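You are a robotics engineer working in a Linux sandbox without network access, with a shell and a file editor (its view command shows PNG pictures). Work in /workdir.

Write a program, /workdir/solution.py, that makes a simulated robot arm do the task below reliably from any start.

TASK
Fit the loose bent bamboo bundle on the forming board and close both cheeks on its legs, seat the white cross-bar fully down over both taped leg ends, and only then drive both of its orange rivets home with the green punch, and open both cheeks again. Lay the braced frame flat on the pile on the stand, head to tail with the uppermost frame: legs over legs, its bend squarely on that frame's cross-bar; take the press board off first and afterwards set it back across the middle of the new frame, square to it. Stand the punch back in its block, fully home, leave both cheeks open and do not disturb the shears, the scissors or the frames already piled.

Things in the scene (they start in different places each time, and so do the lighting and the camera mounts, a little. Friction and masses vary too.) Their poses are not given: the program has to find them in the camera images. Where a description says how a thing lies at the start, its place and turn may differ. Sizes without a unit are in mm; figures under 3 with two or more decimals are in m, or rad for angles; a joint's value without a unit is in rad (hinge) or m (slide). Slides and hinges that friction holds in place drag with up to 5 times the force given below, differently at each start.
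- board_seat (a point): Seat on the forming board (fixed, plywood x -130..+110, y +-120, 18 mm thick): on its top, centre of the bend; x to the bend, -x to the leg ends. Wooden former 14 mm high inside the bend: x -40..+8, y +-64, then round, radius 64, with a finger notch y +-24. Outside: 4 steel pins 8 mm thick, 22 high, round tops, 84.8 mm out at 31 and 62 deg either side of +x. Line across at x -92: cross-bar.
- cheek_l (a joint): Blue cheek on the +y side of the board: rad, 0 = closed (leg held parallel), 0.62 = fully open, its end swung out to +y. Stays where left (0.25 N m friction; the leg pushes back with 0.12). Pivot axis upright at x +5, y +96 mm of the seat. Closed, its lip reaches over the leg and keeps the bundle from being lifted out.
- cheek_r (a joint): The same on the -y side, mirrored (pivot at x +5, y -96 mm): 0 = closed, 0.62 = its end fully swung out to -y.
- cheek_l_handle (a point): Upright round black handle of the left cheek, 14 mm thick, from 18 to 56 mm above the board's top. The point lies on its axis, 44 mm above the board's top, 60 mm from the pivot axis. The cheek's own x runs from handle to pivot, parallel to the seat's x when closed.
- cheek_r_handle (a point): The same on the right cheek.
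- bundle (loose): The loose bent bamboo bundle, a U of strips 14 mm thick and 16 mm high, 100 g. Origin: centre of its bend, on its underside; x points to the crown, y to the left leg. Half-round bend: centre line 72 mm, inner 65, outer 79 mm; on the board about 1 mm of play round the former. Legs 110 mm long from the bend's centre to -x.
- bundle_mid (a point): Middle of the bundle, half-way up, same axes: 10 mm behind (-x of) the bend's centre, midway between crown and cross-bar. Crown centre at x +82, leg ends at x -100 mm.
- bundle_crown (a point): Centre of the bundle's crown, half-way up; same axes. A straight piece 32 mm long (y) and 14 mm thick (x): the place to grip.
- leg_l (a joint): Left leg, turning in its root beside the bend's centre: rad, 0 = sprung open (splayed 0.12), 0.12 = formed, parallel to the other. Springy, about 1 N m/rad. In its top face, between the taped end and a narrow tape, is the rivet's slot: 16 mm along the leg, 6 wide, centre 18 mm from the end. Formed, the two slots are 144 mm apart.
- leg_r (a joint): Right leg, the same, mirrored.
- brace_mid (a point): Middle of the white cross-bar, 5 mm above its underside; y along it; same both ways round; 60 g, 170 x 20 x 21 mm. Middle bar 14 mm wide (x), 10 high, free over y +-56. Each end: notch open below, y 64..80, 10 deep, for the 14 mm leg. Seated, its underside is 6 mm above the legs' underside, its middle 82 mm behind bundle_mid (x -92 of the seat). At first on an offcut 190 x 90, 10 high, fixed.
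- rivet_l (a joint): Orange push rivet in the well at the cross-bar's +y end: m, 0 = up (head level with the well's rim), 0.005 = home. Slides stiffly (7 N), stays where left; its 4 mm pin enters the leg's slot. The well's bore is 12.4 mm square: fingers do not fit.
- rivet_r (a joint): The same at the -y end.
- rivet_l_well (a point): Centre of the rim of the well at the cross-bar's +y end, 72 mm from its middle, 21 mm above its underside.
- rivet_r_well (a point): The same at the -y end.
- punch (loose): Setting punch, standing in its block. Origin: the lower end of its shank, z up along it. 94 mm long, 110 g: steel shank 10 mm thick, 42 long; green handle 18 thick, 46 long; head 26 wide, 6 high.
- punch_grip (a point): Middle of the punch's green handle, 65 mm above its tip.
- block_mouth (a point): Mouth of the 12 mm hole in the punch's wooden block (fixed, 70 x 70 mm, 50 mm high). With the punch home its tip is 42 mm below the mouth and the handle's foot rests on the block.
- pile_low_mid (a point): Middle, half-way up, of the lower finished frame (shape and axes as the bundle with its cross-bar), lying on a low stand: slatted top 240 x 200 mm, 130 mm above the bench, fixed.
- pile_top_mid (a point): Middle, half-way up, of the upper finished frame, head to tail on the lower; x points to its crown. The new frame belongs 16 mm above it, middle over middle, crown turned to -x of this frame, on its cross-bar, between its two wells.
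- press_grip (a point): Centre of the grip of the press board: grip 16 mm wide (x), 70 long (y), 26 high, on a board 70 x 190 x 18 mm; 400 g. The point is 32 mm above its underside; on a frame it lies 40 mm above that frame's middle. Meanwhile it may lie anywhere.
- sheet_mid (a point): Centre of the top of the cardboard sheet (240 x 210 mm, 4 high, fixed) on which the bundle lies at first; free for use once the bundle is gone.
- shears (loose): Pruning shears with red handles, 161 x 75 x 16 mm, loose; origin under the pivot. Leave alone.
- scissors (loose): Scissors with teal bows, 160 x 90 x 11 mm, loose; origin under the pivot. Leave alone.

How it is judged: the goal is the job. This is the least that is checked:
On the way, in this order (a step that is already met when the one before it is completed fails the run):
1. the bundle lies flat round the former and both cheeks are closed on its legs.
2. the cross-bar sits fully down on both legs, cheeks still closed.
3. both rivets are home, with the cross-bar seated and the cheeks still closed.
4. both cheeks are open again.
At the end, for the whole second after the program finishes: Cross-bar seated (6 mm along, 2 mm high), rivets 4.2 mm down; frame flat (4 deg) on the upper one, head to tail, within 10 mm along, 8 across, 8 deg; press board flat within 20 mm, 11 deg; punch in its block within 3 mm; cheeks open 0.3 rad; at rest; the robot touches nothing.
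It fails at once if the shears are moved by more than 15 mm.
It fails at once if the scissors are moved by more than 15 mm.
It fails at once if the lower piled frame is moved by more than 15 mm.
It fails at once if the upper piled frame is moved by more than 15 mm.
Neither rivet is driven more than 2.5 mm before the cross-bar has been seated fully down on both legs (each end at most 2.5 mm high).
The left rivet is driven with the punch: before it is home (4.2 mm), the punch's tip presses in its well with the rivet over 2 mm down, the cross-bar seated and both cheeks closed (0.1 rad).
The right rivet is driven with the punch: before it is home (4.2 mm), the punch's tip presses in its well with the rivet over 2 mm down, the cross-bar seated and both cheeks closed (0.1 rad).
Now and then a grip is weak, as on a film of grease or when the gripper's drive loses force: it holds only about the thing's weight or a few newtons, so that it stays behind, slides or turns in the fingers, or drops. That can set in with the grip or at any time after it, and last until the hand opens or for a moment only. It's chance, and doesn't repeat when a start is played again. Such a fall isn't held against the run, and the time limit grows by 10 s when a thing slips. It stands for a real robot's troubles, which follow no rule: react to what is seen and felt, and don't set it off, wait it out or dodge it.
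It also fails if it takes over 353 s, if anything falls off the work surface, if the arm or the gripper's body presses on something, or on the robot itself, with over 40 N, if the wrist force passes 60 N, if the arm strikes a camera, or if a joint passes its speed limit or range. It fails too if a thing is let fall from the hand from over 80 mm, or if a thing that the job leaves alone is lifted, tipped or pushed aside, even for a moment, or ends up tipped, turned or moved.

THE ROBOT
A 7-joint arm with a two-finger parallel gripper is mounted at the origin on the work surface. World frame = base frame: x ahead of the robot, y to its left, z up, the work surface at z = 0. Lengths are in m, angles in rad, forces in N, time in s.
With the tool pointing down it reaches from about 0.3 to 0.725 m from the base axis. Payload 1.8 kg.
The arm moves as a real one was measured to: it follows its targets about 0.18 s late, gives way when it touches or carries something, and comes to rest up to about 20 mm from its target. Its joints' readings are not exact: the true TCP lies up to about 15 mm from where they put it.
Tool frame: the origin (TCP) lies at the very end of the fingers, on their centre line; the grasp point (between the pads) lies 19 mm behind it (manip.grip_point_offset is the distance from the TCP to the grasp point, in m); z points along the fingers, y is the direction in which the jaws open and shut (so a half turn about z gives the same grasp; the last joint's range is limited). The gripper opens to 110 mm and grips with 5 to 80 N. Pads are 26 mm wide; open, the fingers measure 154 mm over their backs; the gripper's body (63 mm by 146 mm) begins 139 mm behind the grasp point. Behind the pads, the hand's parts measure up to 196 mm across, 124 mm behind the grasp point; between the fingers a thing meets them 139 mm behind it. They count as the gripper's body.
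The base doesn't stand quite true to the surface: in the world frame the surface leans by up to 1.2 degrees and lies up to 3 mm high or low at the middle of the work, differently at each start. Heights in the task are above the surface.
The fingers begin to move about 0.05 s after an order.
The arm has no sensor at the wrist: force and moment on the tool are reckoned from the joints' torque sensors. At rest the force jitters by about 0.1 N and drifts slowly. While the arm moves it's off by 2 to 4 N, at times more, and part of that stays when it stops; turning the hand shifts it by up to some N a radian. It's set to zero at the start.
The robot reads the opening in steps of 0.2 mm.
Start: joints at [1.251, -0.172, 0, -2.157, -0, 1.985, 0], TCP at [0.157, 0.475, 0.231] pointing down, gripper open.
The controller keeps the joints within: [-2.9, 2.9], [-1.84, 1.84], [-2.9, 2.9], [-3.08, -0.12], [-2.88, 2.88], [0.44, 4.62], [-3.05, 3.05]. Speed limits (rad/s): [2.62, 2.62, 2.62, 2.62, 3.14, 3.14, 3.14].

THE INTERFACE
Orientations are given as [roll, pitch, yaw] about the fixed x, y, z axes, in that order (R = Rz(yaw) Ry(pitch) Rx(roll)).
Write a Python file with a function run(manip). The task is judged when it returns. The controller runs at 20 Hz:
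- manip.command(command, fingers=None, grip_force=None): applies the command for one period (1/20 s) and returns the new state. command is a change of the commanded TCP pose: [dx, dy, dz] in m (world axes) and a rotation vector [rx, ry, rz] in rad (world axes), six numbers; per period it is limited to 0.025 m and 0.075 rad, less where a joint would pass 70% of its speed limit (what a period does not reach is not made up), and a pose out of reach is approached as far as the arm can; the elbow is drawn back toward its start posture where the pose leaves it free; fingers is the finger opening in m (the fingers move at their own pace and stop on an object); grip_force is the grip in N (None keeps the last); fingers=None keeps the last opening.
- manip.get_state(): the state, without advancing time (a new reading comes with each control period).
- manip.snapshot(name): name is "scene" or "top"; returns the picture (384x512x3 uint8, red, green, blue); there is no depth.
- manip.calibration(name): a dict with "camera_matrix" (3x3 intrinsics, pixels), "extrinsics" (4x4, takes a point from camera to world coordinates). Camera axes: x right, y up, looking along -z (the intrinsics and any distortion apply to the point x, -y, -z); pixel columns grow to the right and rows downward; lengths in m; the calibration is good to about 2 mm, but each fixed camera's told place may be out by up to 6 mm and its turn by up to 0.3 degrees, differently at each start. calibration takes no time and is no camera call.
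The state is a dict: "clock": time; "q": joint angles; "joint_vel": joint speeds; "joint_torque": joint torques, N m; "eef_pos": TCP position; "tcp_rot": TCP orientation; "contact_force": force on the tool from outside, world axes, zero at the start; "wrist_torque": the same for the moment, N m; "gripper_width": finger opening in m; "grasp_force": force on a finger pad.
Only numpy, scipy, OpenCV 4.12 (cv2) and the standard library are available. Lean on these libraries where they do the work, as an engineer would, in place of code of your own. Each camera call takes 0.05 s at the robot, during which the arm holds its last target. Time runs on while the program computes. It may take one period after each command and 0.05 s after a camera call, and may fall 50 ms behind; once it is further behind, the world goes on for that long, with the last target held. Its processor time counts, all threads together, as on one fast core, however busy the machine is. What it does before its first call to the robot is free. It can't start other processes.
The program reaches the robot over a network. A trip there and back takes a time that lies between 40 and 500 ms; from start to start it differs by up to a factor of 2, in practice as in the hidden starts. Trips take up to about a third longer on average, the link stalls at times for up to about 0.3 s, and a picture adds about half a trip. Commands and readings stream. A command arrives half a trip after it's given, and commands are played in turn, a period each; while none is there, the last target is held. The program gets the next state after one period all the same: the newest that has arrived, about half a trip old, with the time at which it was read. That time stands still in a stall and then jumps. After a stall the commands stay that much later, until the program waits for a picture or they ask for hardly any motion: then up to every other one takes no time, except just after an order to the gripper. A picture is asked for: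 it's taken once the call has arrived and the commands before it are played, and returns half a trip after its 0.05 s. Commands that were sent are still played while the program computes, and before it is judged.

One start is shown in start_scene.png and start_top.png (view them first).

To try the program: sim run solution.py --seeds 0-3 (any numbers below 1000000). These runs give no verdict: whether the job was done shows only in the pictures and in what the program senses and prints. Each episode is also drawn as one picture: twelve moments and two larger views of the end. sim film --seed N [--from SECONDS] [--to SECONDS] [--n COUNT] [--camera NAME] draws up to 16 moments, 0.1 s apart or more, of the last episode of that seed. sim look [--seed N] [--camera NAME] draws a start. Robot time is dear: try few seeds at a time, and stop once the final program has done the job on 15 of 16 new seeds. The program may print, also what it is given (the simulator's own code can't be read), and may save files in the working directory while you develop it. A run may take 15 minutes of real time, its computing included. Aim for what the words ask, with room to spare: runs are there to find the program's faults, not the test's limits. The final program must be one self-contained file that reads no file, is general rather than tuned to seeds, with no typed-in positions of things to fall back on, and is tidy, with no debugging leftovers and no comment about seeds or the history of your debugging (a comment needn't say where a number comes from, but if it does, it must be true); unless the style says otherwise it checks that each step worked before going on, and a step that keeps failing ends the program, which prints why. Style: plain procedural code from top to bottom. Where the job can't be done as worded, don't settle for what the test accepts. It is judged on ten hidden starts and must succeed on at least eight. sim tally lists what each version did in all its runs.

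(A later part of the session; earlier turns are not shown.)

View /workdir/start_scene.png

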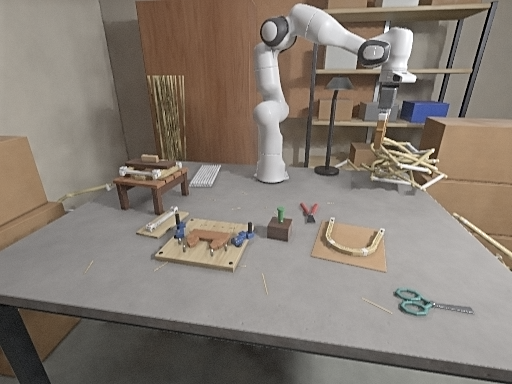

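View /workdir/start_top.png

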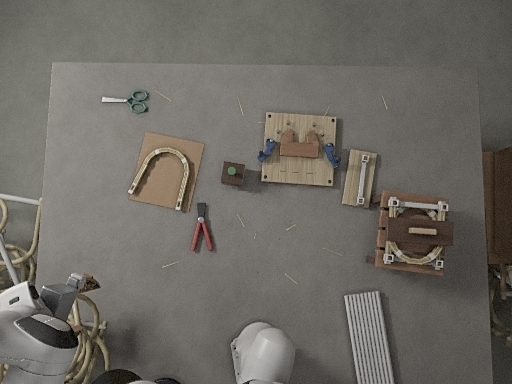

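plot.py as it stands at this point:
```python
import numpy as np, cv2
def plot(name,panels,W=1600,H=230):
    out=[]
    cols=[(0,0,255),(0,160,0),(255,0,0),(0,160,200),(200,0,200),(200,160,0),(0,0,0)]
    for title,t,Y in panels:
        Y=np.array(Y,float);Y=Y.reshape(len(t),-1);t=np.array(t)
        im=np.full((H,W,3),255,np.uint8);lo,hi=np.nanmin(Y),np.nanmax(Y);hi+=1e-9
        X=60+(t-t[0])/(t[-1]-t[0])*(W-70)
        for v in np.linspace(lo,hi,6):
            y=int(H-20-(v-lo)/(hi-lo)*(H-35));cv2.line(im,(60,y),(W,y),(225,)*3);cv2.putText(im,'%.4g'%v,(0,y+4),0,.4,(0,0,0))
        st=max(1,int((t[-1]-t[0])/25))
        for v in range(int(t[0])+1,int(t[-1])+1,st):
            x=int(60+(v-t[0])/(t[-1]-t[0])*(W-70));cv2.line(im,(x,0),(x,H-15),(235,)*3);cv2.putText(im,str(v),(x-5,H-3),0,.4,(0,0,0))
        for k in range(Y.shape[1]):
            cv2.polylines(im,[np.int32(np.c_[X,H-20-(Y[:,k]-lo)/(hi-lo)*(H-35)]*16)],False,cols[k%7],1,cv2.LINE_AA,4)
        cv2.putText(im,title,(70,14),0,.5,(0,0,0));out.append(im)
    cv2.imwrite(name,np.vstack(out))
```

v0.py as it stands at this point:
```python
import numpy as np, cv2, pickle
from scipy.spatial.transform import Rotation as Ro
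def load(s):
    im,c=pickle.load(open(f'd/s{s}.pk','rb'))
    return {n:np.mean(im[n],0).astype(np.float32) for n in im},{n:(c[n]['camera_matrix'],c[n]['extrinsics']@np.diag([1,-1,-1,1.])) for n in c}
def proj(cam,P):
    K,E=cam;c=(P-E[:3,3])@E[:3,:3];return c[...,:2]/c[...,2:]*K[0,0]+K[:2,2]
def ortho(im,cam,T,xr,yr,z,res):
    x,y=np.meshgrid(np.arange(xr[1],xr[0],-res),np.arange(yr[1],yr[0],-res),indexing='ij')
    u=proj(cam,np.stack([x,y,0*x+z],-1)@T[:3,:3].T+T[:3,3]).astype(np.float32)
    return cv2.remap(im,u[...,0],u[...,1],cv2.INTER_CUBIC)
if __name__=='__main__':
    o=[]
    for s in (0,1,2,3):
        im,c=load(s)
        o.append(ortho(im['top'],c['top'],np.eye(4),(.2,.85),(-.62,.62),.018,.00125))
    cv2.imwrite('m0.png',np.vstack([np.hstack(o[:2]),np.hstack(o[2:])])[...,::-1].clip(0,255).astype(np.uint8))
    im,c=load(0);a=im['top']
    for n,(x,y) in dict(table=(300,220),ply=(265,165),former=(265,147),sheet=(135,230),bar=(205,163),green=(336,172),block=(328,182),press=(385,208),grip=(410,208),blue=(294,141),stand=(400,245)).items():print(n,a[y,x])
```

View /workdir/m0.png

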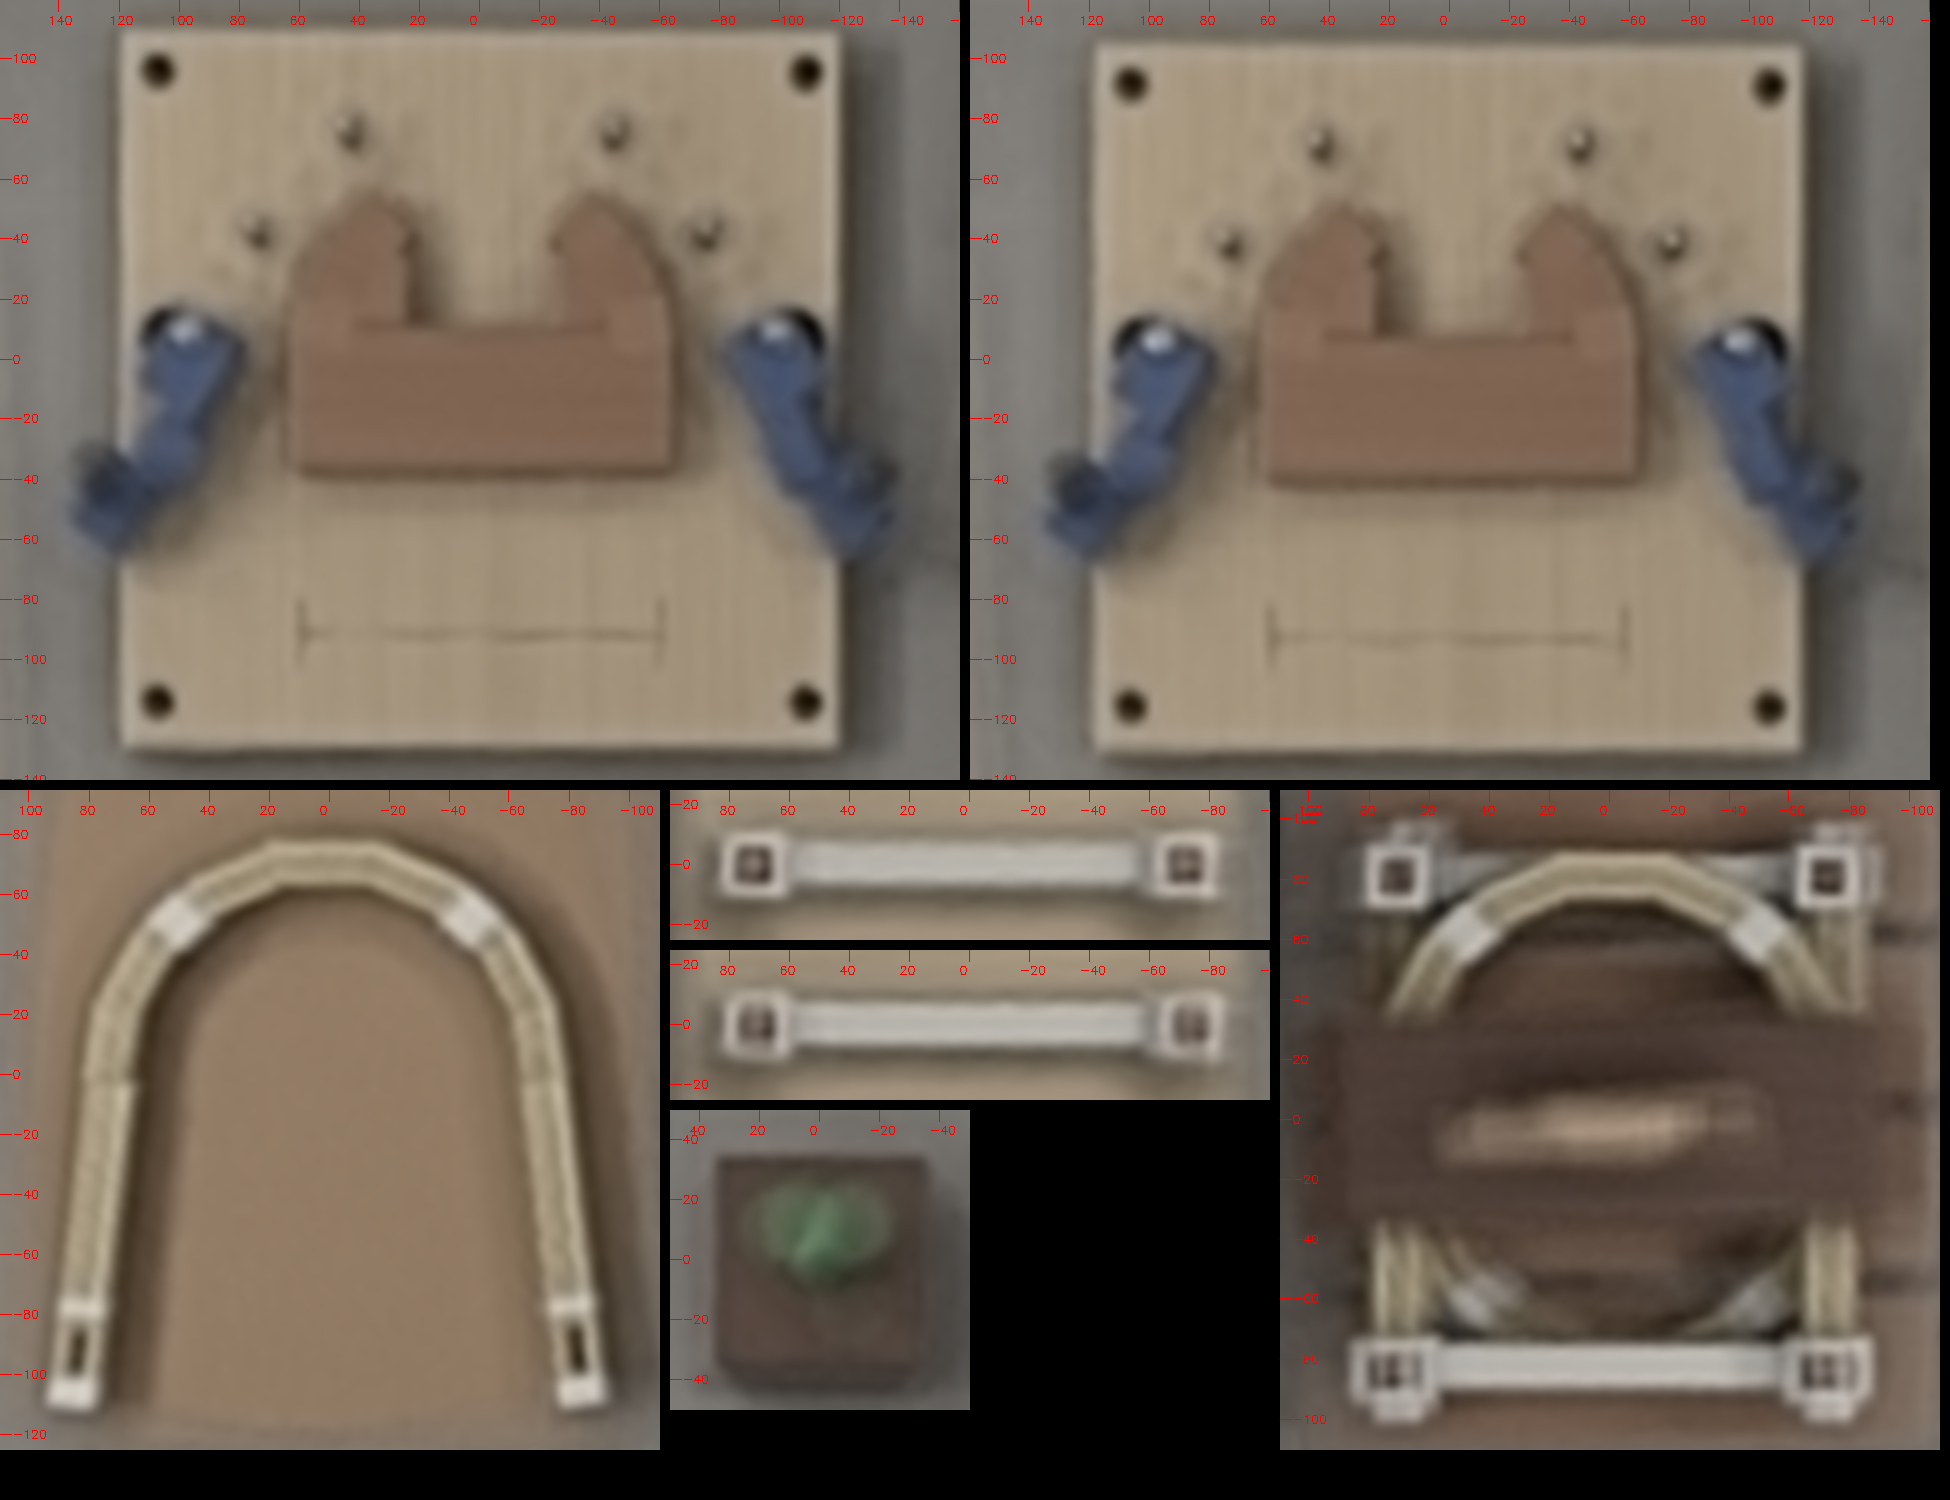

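```bash
cd /workdir; cat > mot.py <<'E'
import numpy as np, cv2, pickle
from types import SimpleNamespace
from scipy.spatial.transform import Rotation as Ro
DH=[(0,.333,0),(0,0,-1),(0,.316,1),(.0825,0,1),(-.0825,.384,-1),(0,0,1),(.088,0,1)]
def frames(q):
    T=np.eye(4);out=[]
    for (a,d,s),t in zip(DH,q):
        co,si,c=np.cos(t),np.sin(t),1-abs(s)
        T=T@np.array([[co,-si,0,a],[si*c,co*c,-s,-s*d],[si*s,co*s,c,c*d],[0,0,0,1]]);out.append(T)
    tcp=T.copy();tcp[:3,3]+=T[:3,2]*.3483
    return np.array(out+[tcp])
def jacobian(F):
    Z=F[:7,:3,2];return np.vstack([np.cross(Z,F[7,:3,3]-F[:7,:3,3]).T,Z.T])
def diff(A,B): return np.r_[A[:3,3]-B[:3,3],Ro.from_matrix(A[:3,:3]@B[:3,:3].T).as_rotvec()]
def shifted(T,d):
    T=T.copy();T[:3,3]+=d[:3];T[:3,:3]=cv2.Rodrigues(np.array(d[3:],float))[0]@T[:3,:3];return T
def hand(p,yaw,tilt=(0,0)):
    T=np.eye(4);T[:3,3]=p;T[:3,:3]=(Ro.from_rotvec([*tilt,0])*Ro.from_euler('xyz',[np.pi,0,yaw])).as_matrix();return T
S=SimpleNamespace()
DITHER=np.array([.010,.036,.010,.034,.021,.028,.026])*[-1,1,-1,1,1,-1,-1]
def init(manip):
    S.manip=manip;S.state=manip.get_state();S.F=frames(S.state['q']);S.ref=S.F[7];S.sent=S.F[7];S.bias=np.zeros(6);S.past=[S.ref]*12;S.n=0;S.log=[];S.shots=[];S.f0=np.zeros(3)
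def tick(dither=1,servo=np.ones(6),fingers=None):
    S.n+=1
    d=jacobian(S.F)@DITHER*dither*(1 if S.n%4<2 else -1)
    step=diff(shifted(S.ref,S.bias+d),S.sent)
    step/=max(1,np.linalg.norm(step[:3])/.024,np.linalg.norm(step[3:])/.074)
    S.state=S.manip.command(step,fingers=fingers);S.sent=shifted(S.sent,step)
    S.F=frames(S.state['q']);S.past=S.past[1:]+[S.ref]
    e=diff(S.past[3],S.F[7]);v=diff(S.past[-1],S.past[0])
    if np.linalg.norm(v[:3])<.015 and np.linalg.norm(v[3:])<.03:S.bias+=.065*e*servo
    S.log.append((S.ref,S.bias.copy(),S.state,S.sent))
def move(T,speed=.35,dither=0,fingers=None):
    A=S.ref;d=diff(T,A);n=int(20*max(.4,1.5*np.linalg.norm(d[:3])/speed,1.5*np.linalg.norm(d[3:])/1.2))
    for i in range(1,n+1):
        u=i/n;S.ref=shifted(A,d*u*u*(3-2*u));tick(dither or i>n-6,fingers=fingers)
def hold(n,dither=1,**k):
    for i in range(n):tick(dither,**k)
def shot():
    a=S.manip.snapshot('scene');b=S.manip.snapshot('top');hold(1,0,servo=0)
    S.shots.append((a,b,S.state,len(S.log)))
def save(n):
    c={n:S.manip.calibration(n) for n in('scene','top')}
    pickle.dump((S.log,S.shots,c),open('d/%s_%d.pk'%(n,int(c['top']['extrinsics'][0,3]*1e5)),'wb'))
E
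(cat mot.py; cat <<'E'
def run(manip):
    init(manip);shot()
    for p,yaw,tilt in [((.45,.35,.28),.3,(0,0)),((.45,.0,.15),0,(0,0)),((.45,.0,.15),1.57,(0,0)),((.65,.0,.15),1.57,(0,0)),((.65,.0,.15),0,(0,0)),
       ((.72,.0,.15),0,(0,-.6)),((.72,.0,.15),1.2,(0,-.6)),((.55,.1,.26),1.57,(.6,0)),((.55,-.1,.26),1.57,(-.6,0)),((.55,-.1,.26),0,(-.6,0)),((.45,-.35,.28),0,(0,0)),((.55,0,.2),0,(0,-.8)),((.45,.0,.15),0,(0,0))]:
        move(hand(p,yaw,tilt));hold(40);hold(10,0,servo=0);shot()
    move(hand((.36,-.04,.04),1.57),fingers=0.);hold(30)
    f0=np.mean([l[2]['contact_force'] for l in S.log[-20:]],0)
    sv=np.array([0,0,0,1,1,1])
    for i in range(300):
        S.ref=shifted(S.ref,[0,0,-.0006,0,0,0]);tick(servo=np.array([1,1,0,1,1,1]))
        if S.state['contact_force'][2]-f0[2]>8:break
    for F in ([0,0,10],[0,0,35],[8,0,35],[0,8,35],[0,0,10]):
        for i in range(70):
            S.bias[:3]+=np.clip(-(F-(S.state['contact_force']-f0))*.00005,-.0008,.0008);tick(servo=sv)
    move(hand((.36,-.04,.08),1.57))
    save('e4')
E
) > e4.py; sim run e4.py --seeds 0-1
cat > a7.py <<'E'
import pickle,numpy as np,glob,cv2
from mot import *
from plot import plot
log,shots,cal=pickle.load(open('d/e4_34657.pk','rb'))
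g=lambda k:np.array([l[2][k] for l in log]);t=np.arange(len(log))*.05
e=np.array([diff(frames(l[2]['q'])[7],l[0]) for l in log]);b=np.array([l[1] for l in log])
plot('pl.png',[('e',t,np.clip(e[:,:3]*1e3,-5,5)),('r',t,np.clip(e[:,3:]*1e3,-20,20)),('b',t,b[:,:3]*1e3),('br',t,b[:,3:]*1e3),('F',t,g('contact_force')),('z',t,np.clip(g('eef_pos')[:,2],-1,.02)*1e3)],W=1900)
cv2.imwrite('m0.png',np.vstack([np.hstack([s[k][:300,60:460] for s in shots[1+5*r:6+5*r]]+[0*shots[0][0][:300,60:460]]*2*(r==2)) for r in range(3) for k in range(2)])[...,::-1])
E
python3 a7.py
```

View /workdir/pl.png

View /workdir/m0.png

```text
seed 0: ran (84.35 s, 0.06 s of it while the program computed)
  peaks (forces smoothed over 0.04 s; joint_speed as a share of its limit): {'wrist_N': 39.35, 'joint_speed': 0.66}
seed 1: ran (85.06 s, 0.08 s of it while the program computed)
  peaks (forces smoothed over 0.04 s; joint_speed as a share of its limit): {'wrist_N': 40.24, 'joint_speed': 0.62}
seed 0 drawn, picture: /workdir/pics/film_23_0.png
seed 1 drawn, picture: /workdir/pics/film_23_1.png
2 run
```

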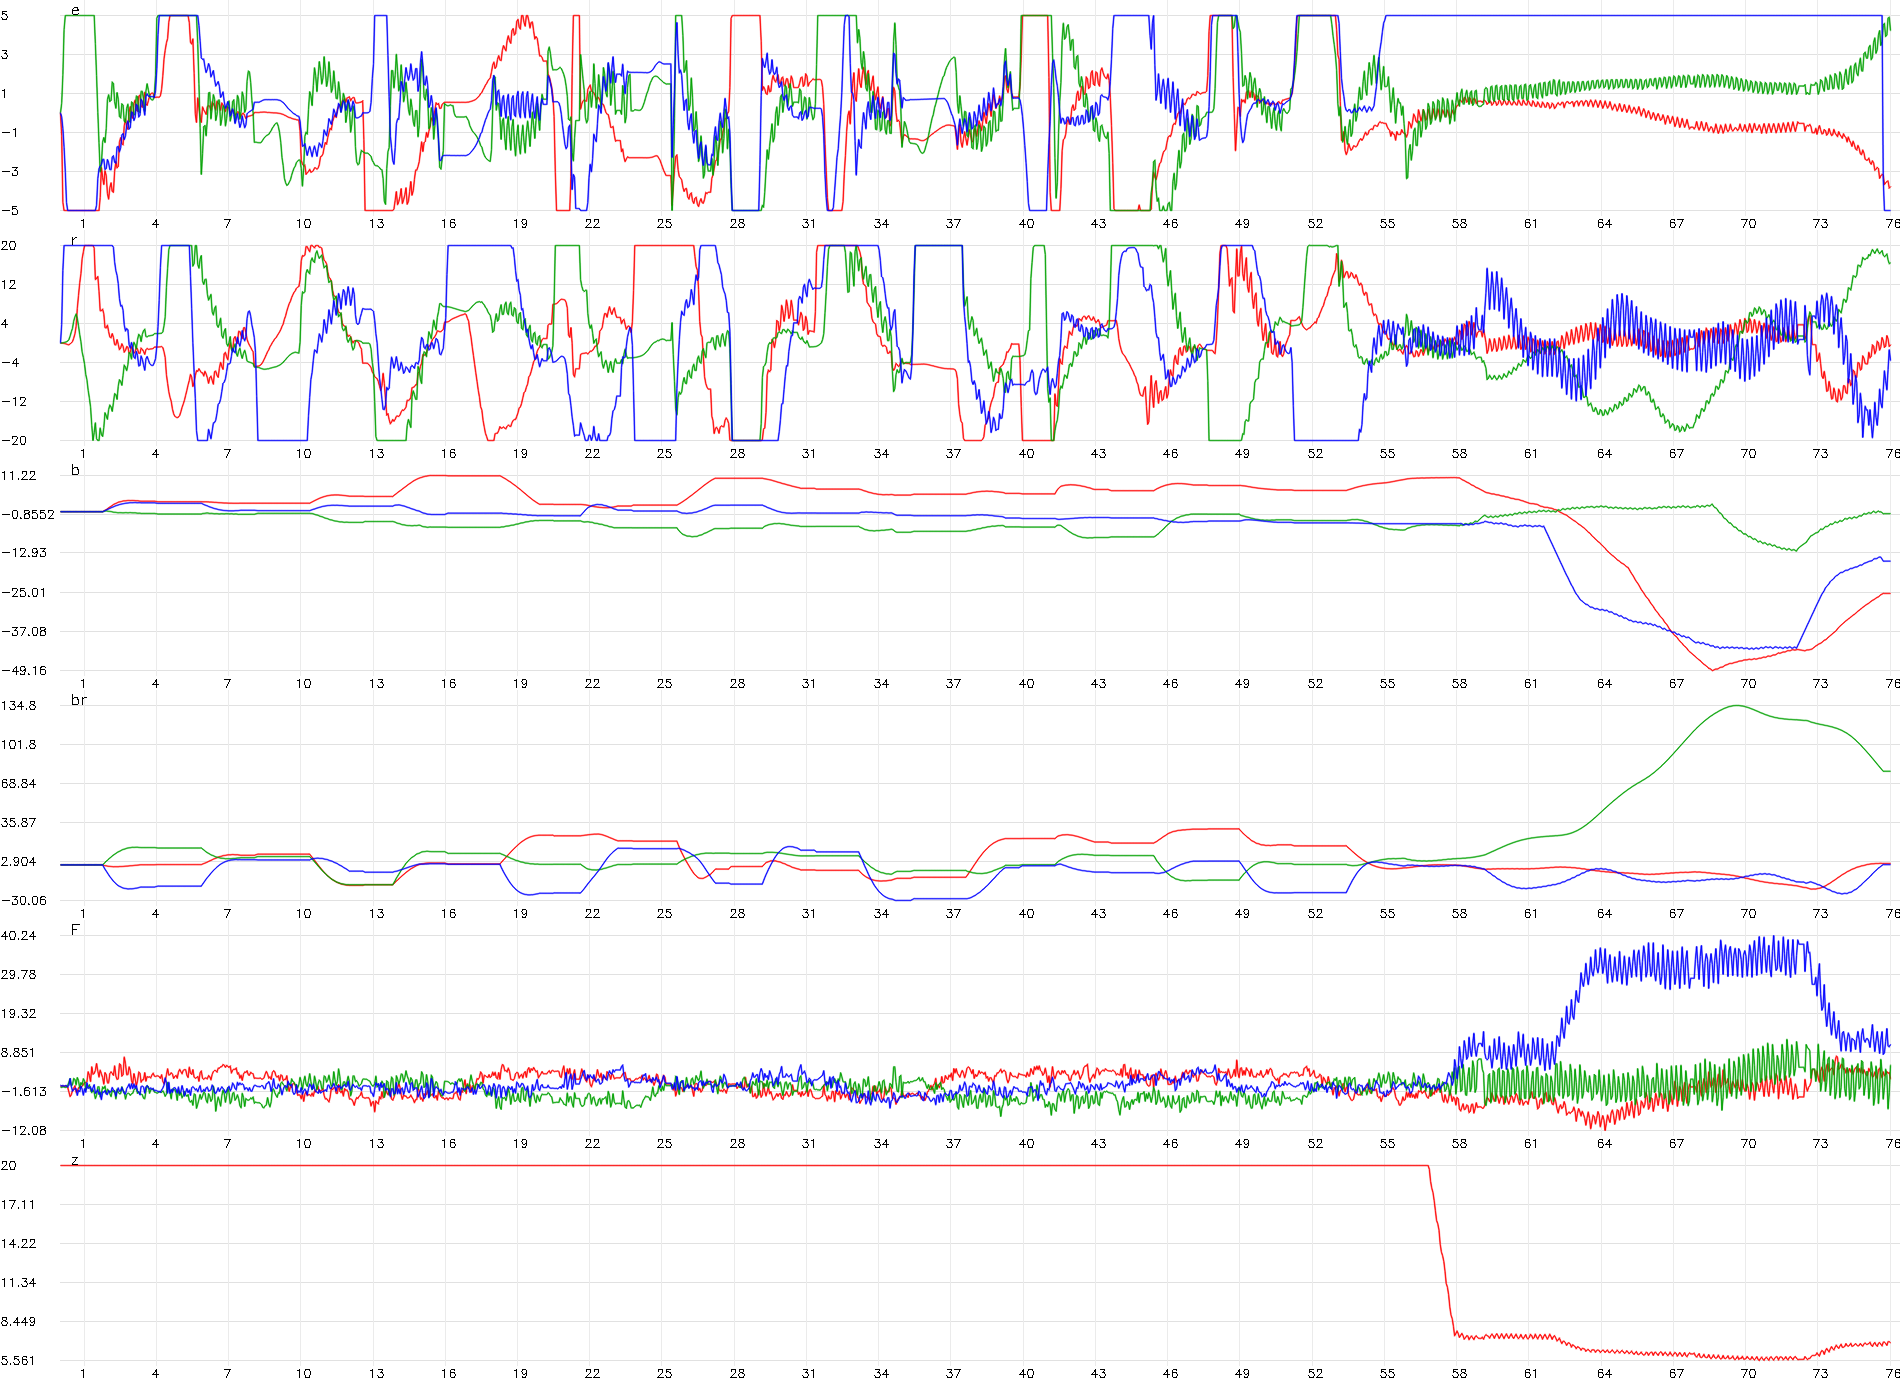

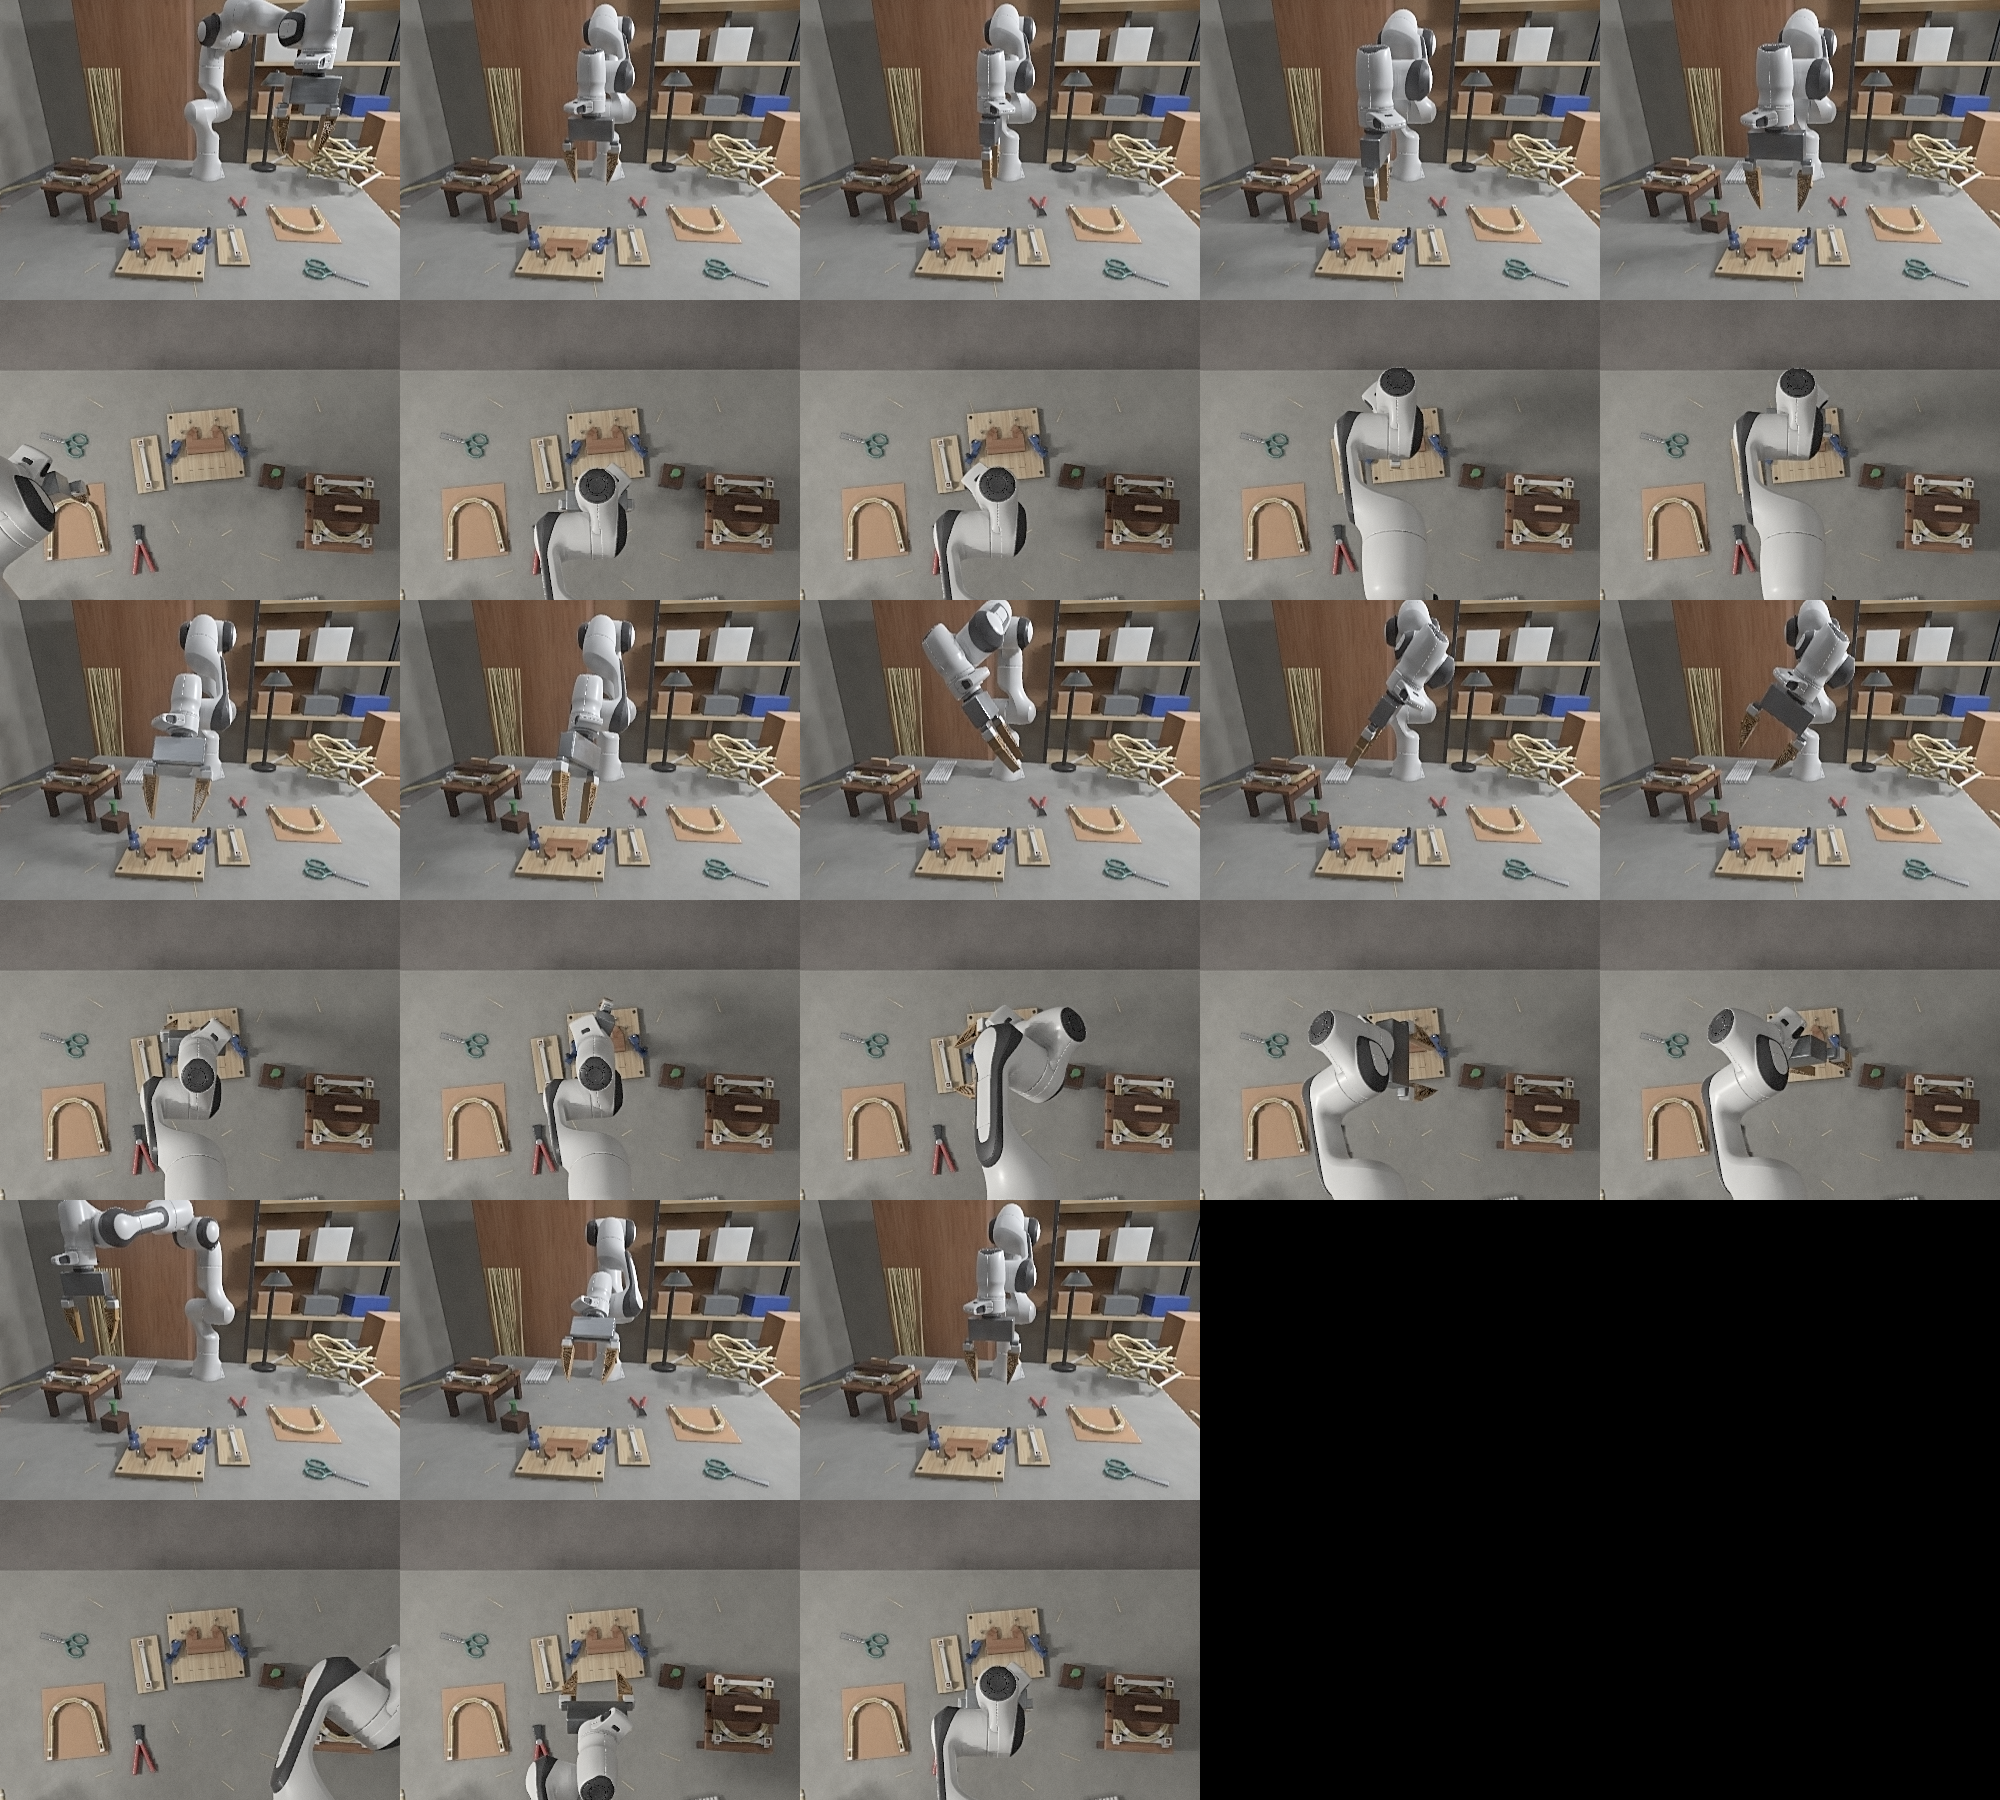

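```bash
cd /workdir; cat > a8.py <<'E'
import pickle,numpy as np,glob,cv2
from mot import *
from v0 import ortho,proj
from scipy.optimize import least_squares
from scipy.ndimage import uniform_filter1d as uf
np.set_printoptions(precision=3,suppress=True,linewidth=170)
o=[];o2=[]
for f in ('34657','34993'):
    log,shots,cal=pickle.load(open(f'd/e4_{f}.pk','rb'))
    cam={n:(cal[n]['camera_matrix'],cal[n]['extrinsics']@np.diag([1,-1,-1,1.])) for n in cal}
    a=shots[-1][3]+45;L=log[a:-20]
    Fs=[frames(l[2]['q']) for l in L];J=np.array([jacobian(F) for F in Fs]);d=np.array([diff(l[3],F[7]) for l,F in zip(L,Fs)]);F=np.array([l[2]['contact_force'] for l in L])
    sent=np.array([diff(l[3],Fs[0][7]) for l in L]);ms=np.array([diff(F_[7],Fs[0][7]) for F_ in Fs])
    d=uf(sent,12,0)[:-5]-uf(ms,12,0)[5:];F=uf(F,12,0)[5:];J0=J[-100]
    sl=slice(-380,-8);A=np.c_[F[sl],np.ones(len(F[sl]))];C=np.linalg.lstsq(A,d[sl],rcond=None)[0];print(-C[:3].T*1e3,(A@C-d[sl]).std(0)*1e3)
    print('q',L[-100][2]['q']);print('dq/F\n',(np.linalg.pinv(J0)@-C[:3].T*1e3).T,'\ntau/F\n',J0[:3])
    Jf=J0.copy();Jf[:3]+=np.cross(J0[3:].T,-.2413*Fs[-100][7,:3,2]).T
    K=np.diag([40,30,50,25,35,25,10])+Jf.T@np.diag([750]*3+[15]*3)@Jf;print((J0@np.linalg.solve(K,J0.T))[:,:3]*1e3)
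    X=np.array([[0,0,1,0],[0,1,0,0],[-1,0,0,0],[0,0,0,1.]])
    for k,z in ((5,.013),(6,.013),(5,.0315)):
        o.append(ortho(shots[k][0],cam['scene'],frames(shots[k][2]['q'])[7]@X,(-.02,.27),(-.11,.11),z,1/3000))
    for k in (2,4,6,12):
        T=frames(shots[k][2]['q'])[5]@np.array([[1,0,0,.088],[0,0,1,0],[0,-1,0,0],[0,0,0,1.]])
        o2.append(ortho(shots[k][1],cam['top'],T,(-.06,.06),(-.06,.06),.085,1/2000))
im=np.vstack([np.hstack(o[:3]),np.hstack(o[3:])]);c=np.hstack(o2);c=np.pad(c,((0,0),(0,im.shape[1]-c.shape[1]),(0,0)))
cv2.imwrite('m0.png',np.vstack([im,c])[...,::-1])
E
python3 a8.py
```

View /workdir/m0.png

```text
[[ 3.708 -0.299  1.384]
 [ 0.069  1.73  -0.043]
 [ 0.981 -0.24   1.237]
 [-0.16   1.669  0.205]
 [-8.106  1.228 -3.138]
 [ 0.95  -0.395  0.06 ]] [2.165 1.055 1.266 1.576 4.854 5.736]
q [ 0.156 -0.182 -0.289 -2.843 -0.109  2.661 -1.603]
dq/F
 [[ 1.121  1.493 -0.066  2.711  1.357  6.881 -1.254]
 [ 2.913  0.465  1.164 -0.098  4.179 -0.757  0.746]
 [-0.153 -2.567  0.013  1.167 -0.132 -0.552 -0.143]] 
tau/F
 [[ 0.038 -0.323  0.047  0.645  0.003  0.348  0.   ]
 [ 0.359 -0.051  0.294 -0.101  0.083 -0.011 -0.   ]
 [-0.    -0.349  0.017  0.334  0.     0.087 -0.   ]]
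[[ 2.518 -0.116  0.709]
 [-0.116  1.354  0.066]
 [ 0.709  0.066  0.882]
 [-0.407  1.385  0.32 ]
 [-5.829 -0.097 -1.909]
 [ 0.039  0.182 -0.012]]
[[ 3.658 -0.383  1.31 ]
 [ 0.065  1.688 -0.009]
 [ 1.021 -0.072  1.196]
 [-0.137  1.432  0.189]
 [-7.953  1.053 -2.985]
 [ 0.802 -0.206 -0.064]] [2.136 1.481 1.169 1.731 4.371 5.992]
q [ 0.146 -0.181 -0.282 -2.84  -0.102  2.66  -1.605]
dq/F
 [[ 1.104  1.308 -0.055  2.737  1.436  6.517 -1.184]
 [ 2.537 -0.494  1.393 -0.514  3.267 -1.118  1.241]
 [-0.118 -2.522  0.082  1.083 -0.101 -0.583  0.064]] 
tau/F
 [[ 0.04  -0.323  0.047  0.645  0.003  0.348  0.   ]
 [ 0.36  -0.048  0.296 -0.102  0.083 -0.014  0.   ]
 [-0.    -0.35   0.016  0.335  0.     0.086  0.   ]]
[[ 2.518 -0.124  0.707]
 [-0.124  1.355  0.061]
 [ 0.707  0.061  0.884]
 [-0.437  1.381  0.305]
 [-5.825 -0.052 -1.907]
 [ 0.032  0.179 -0.013]]
```

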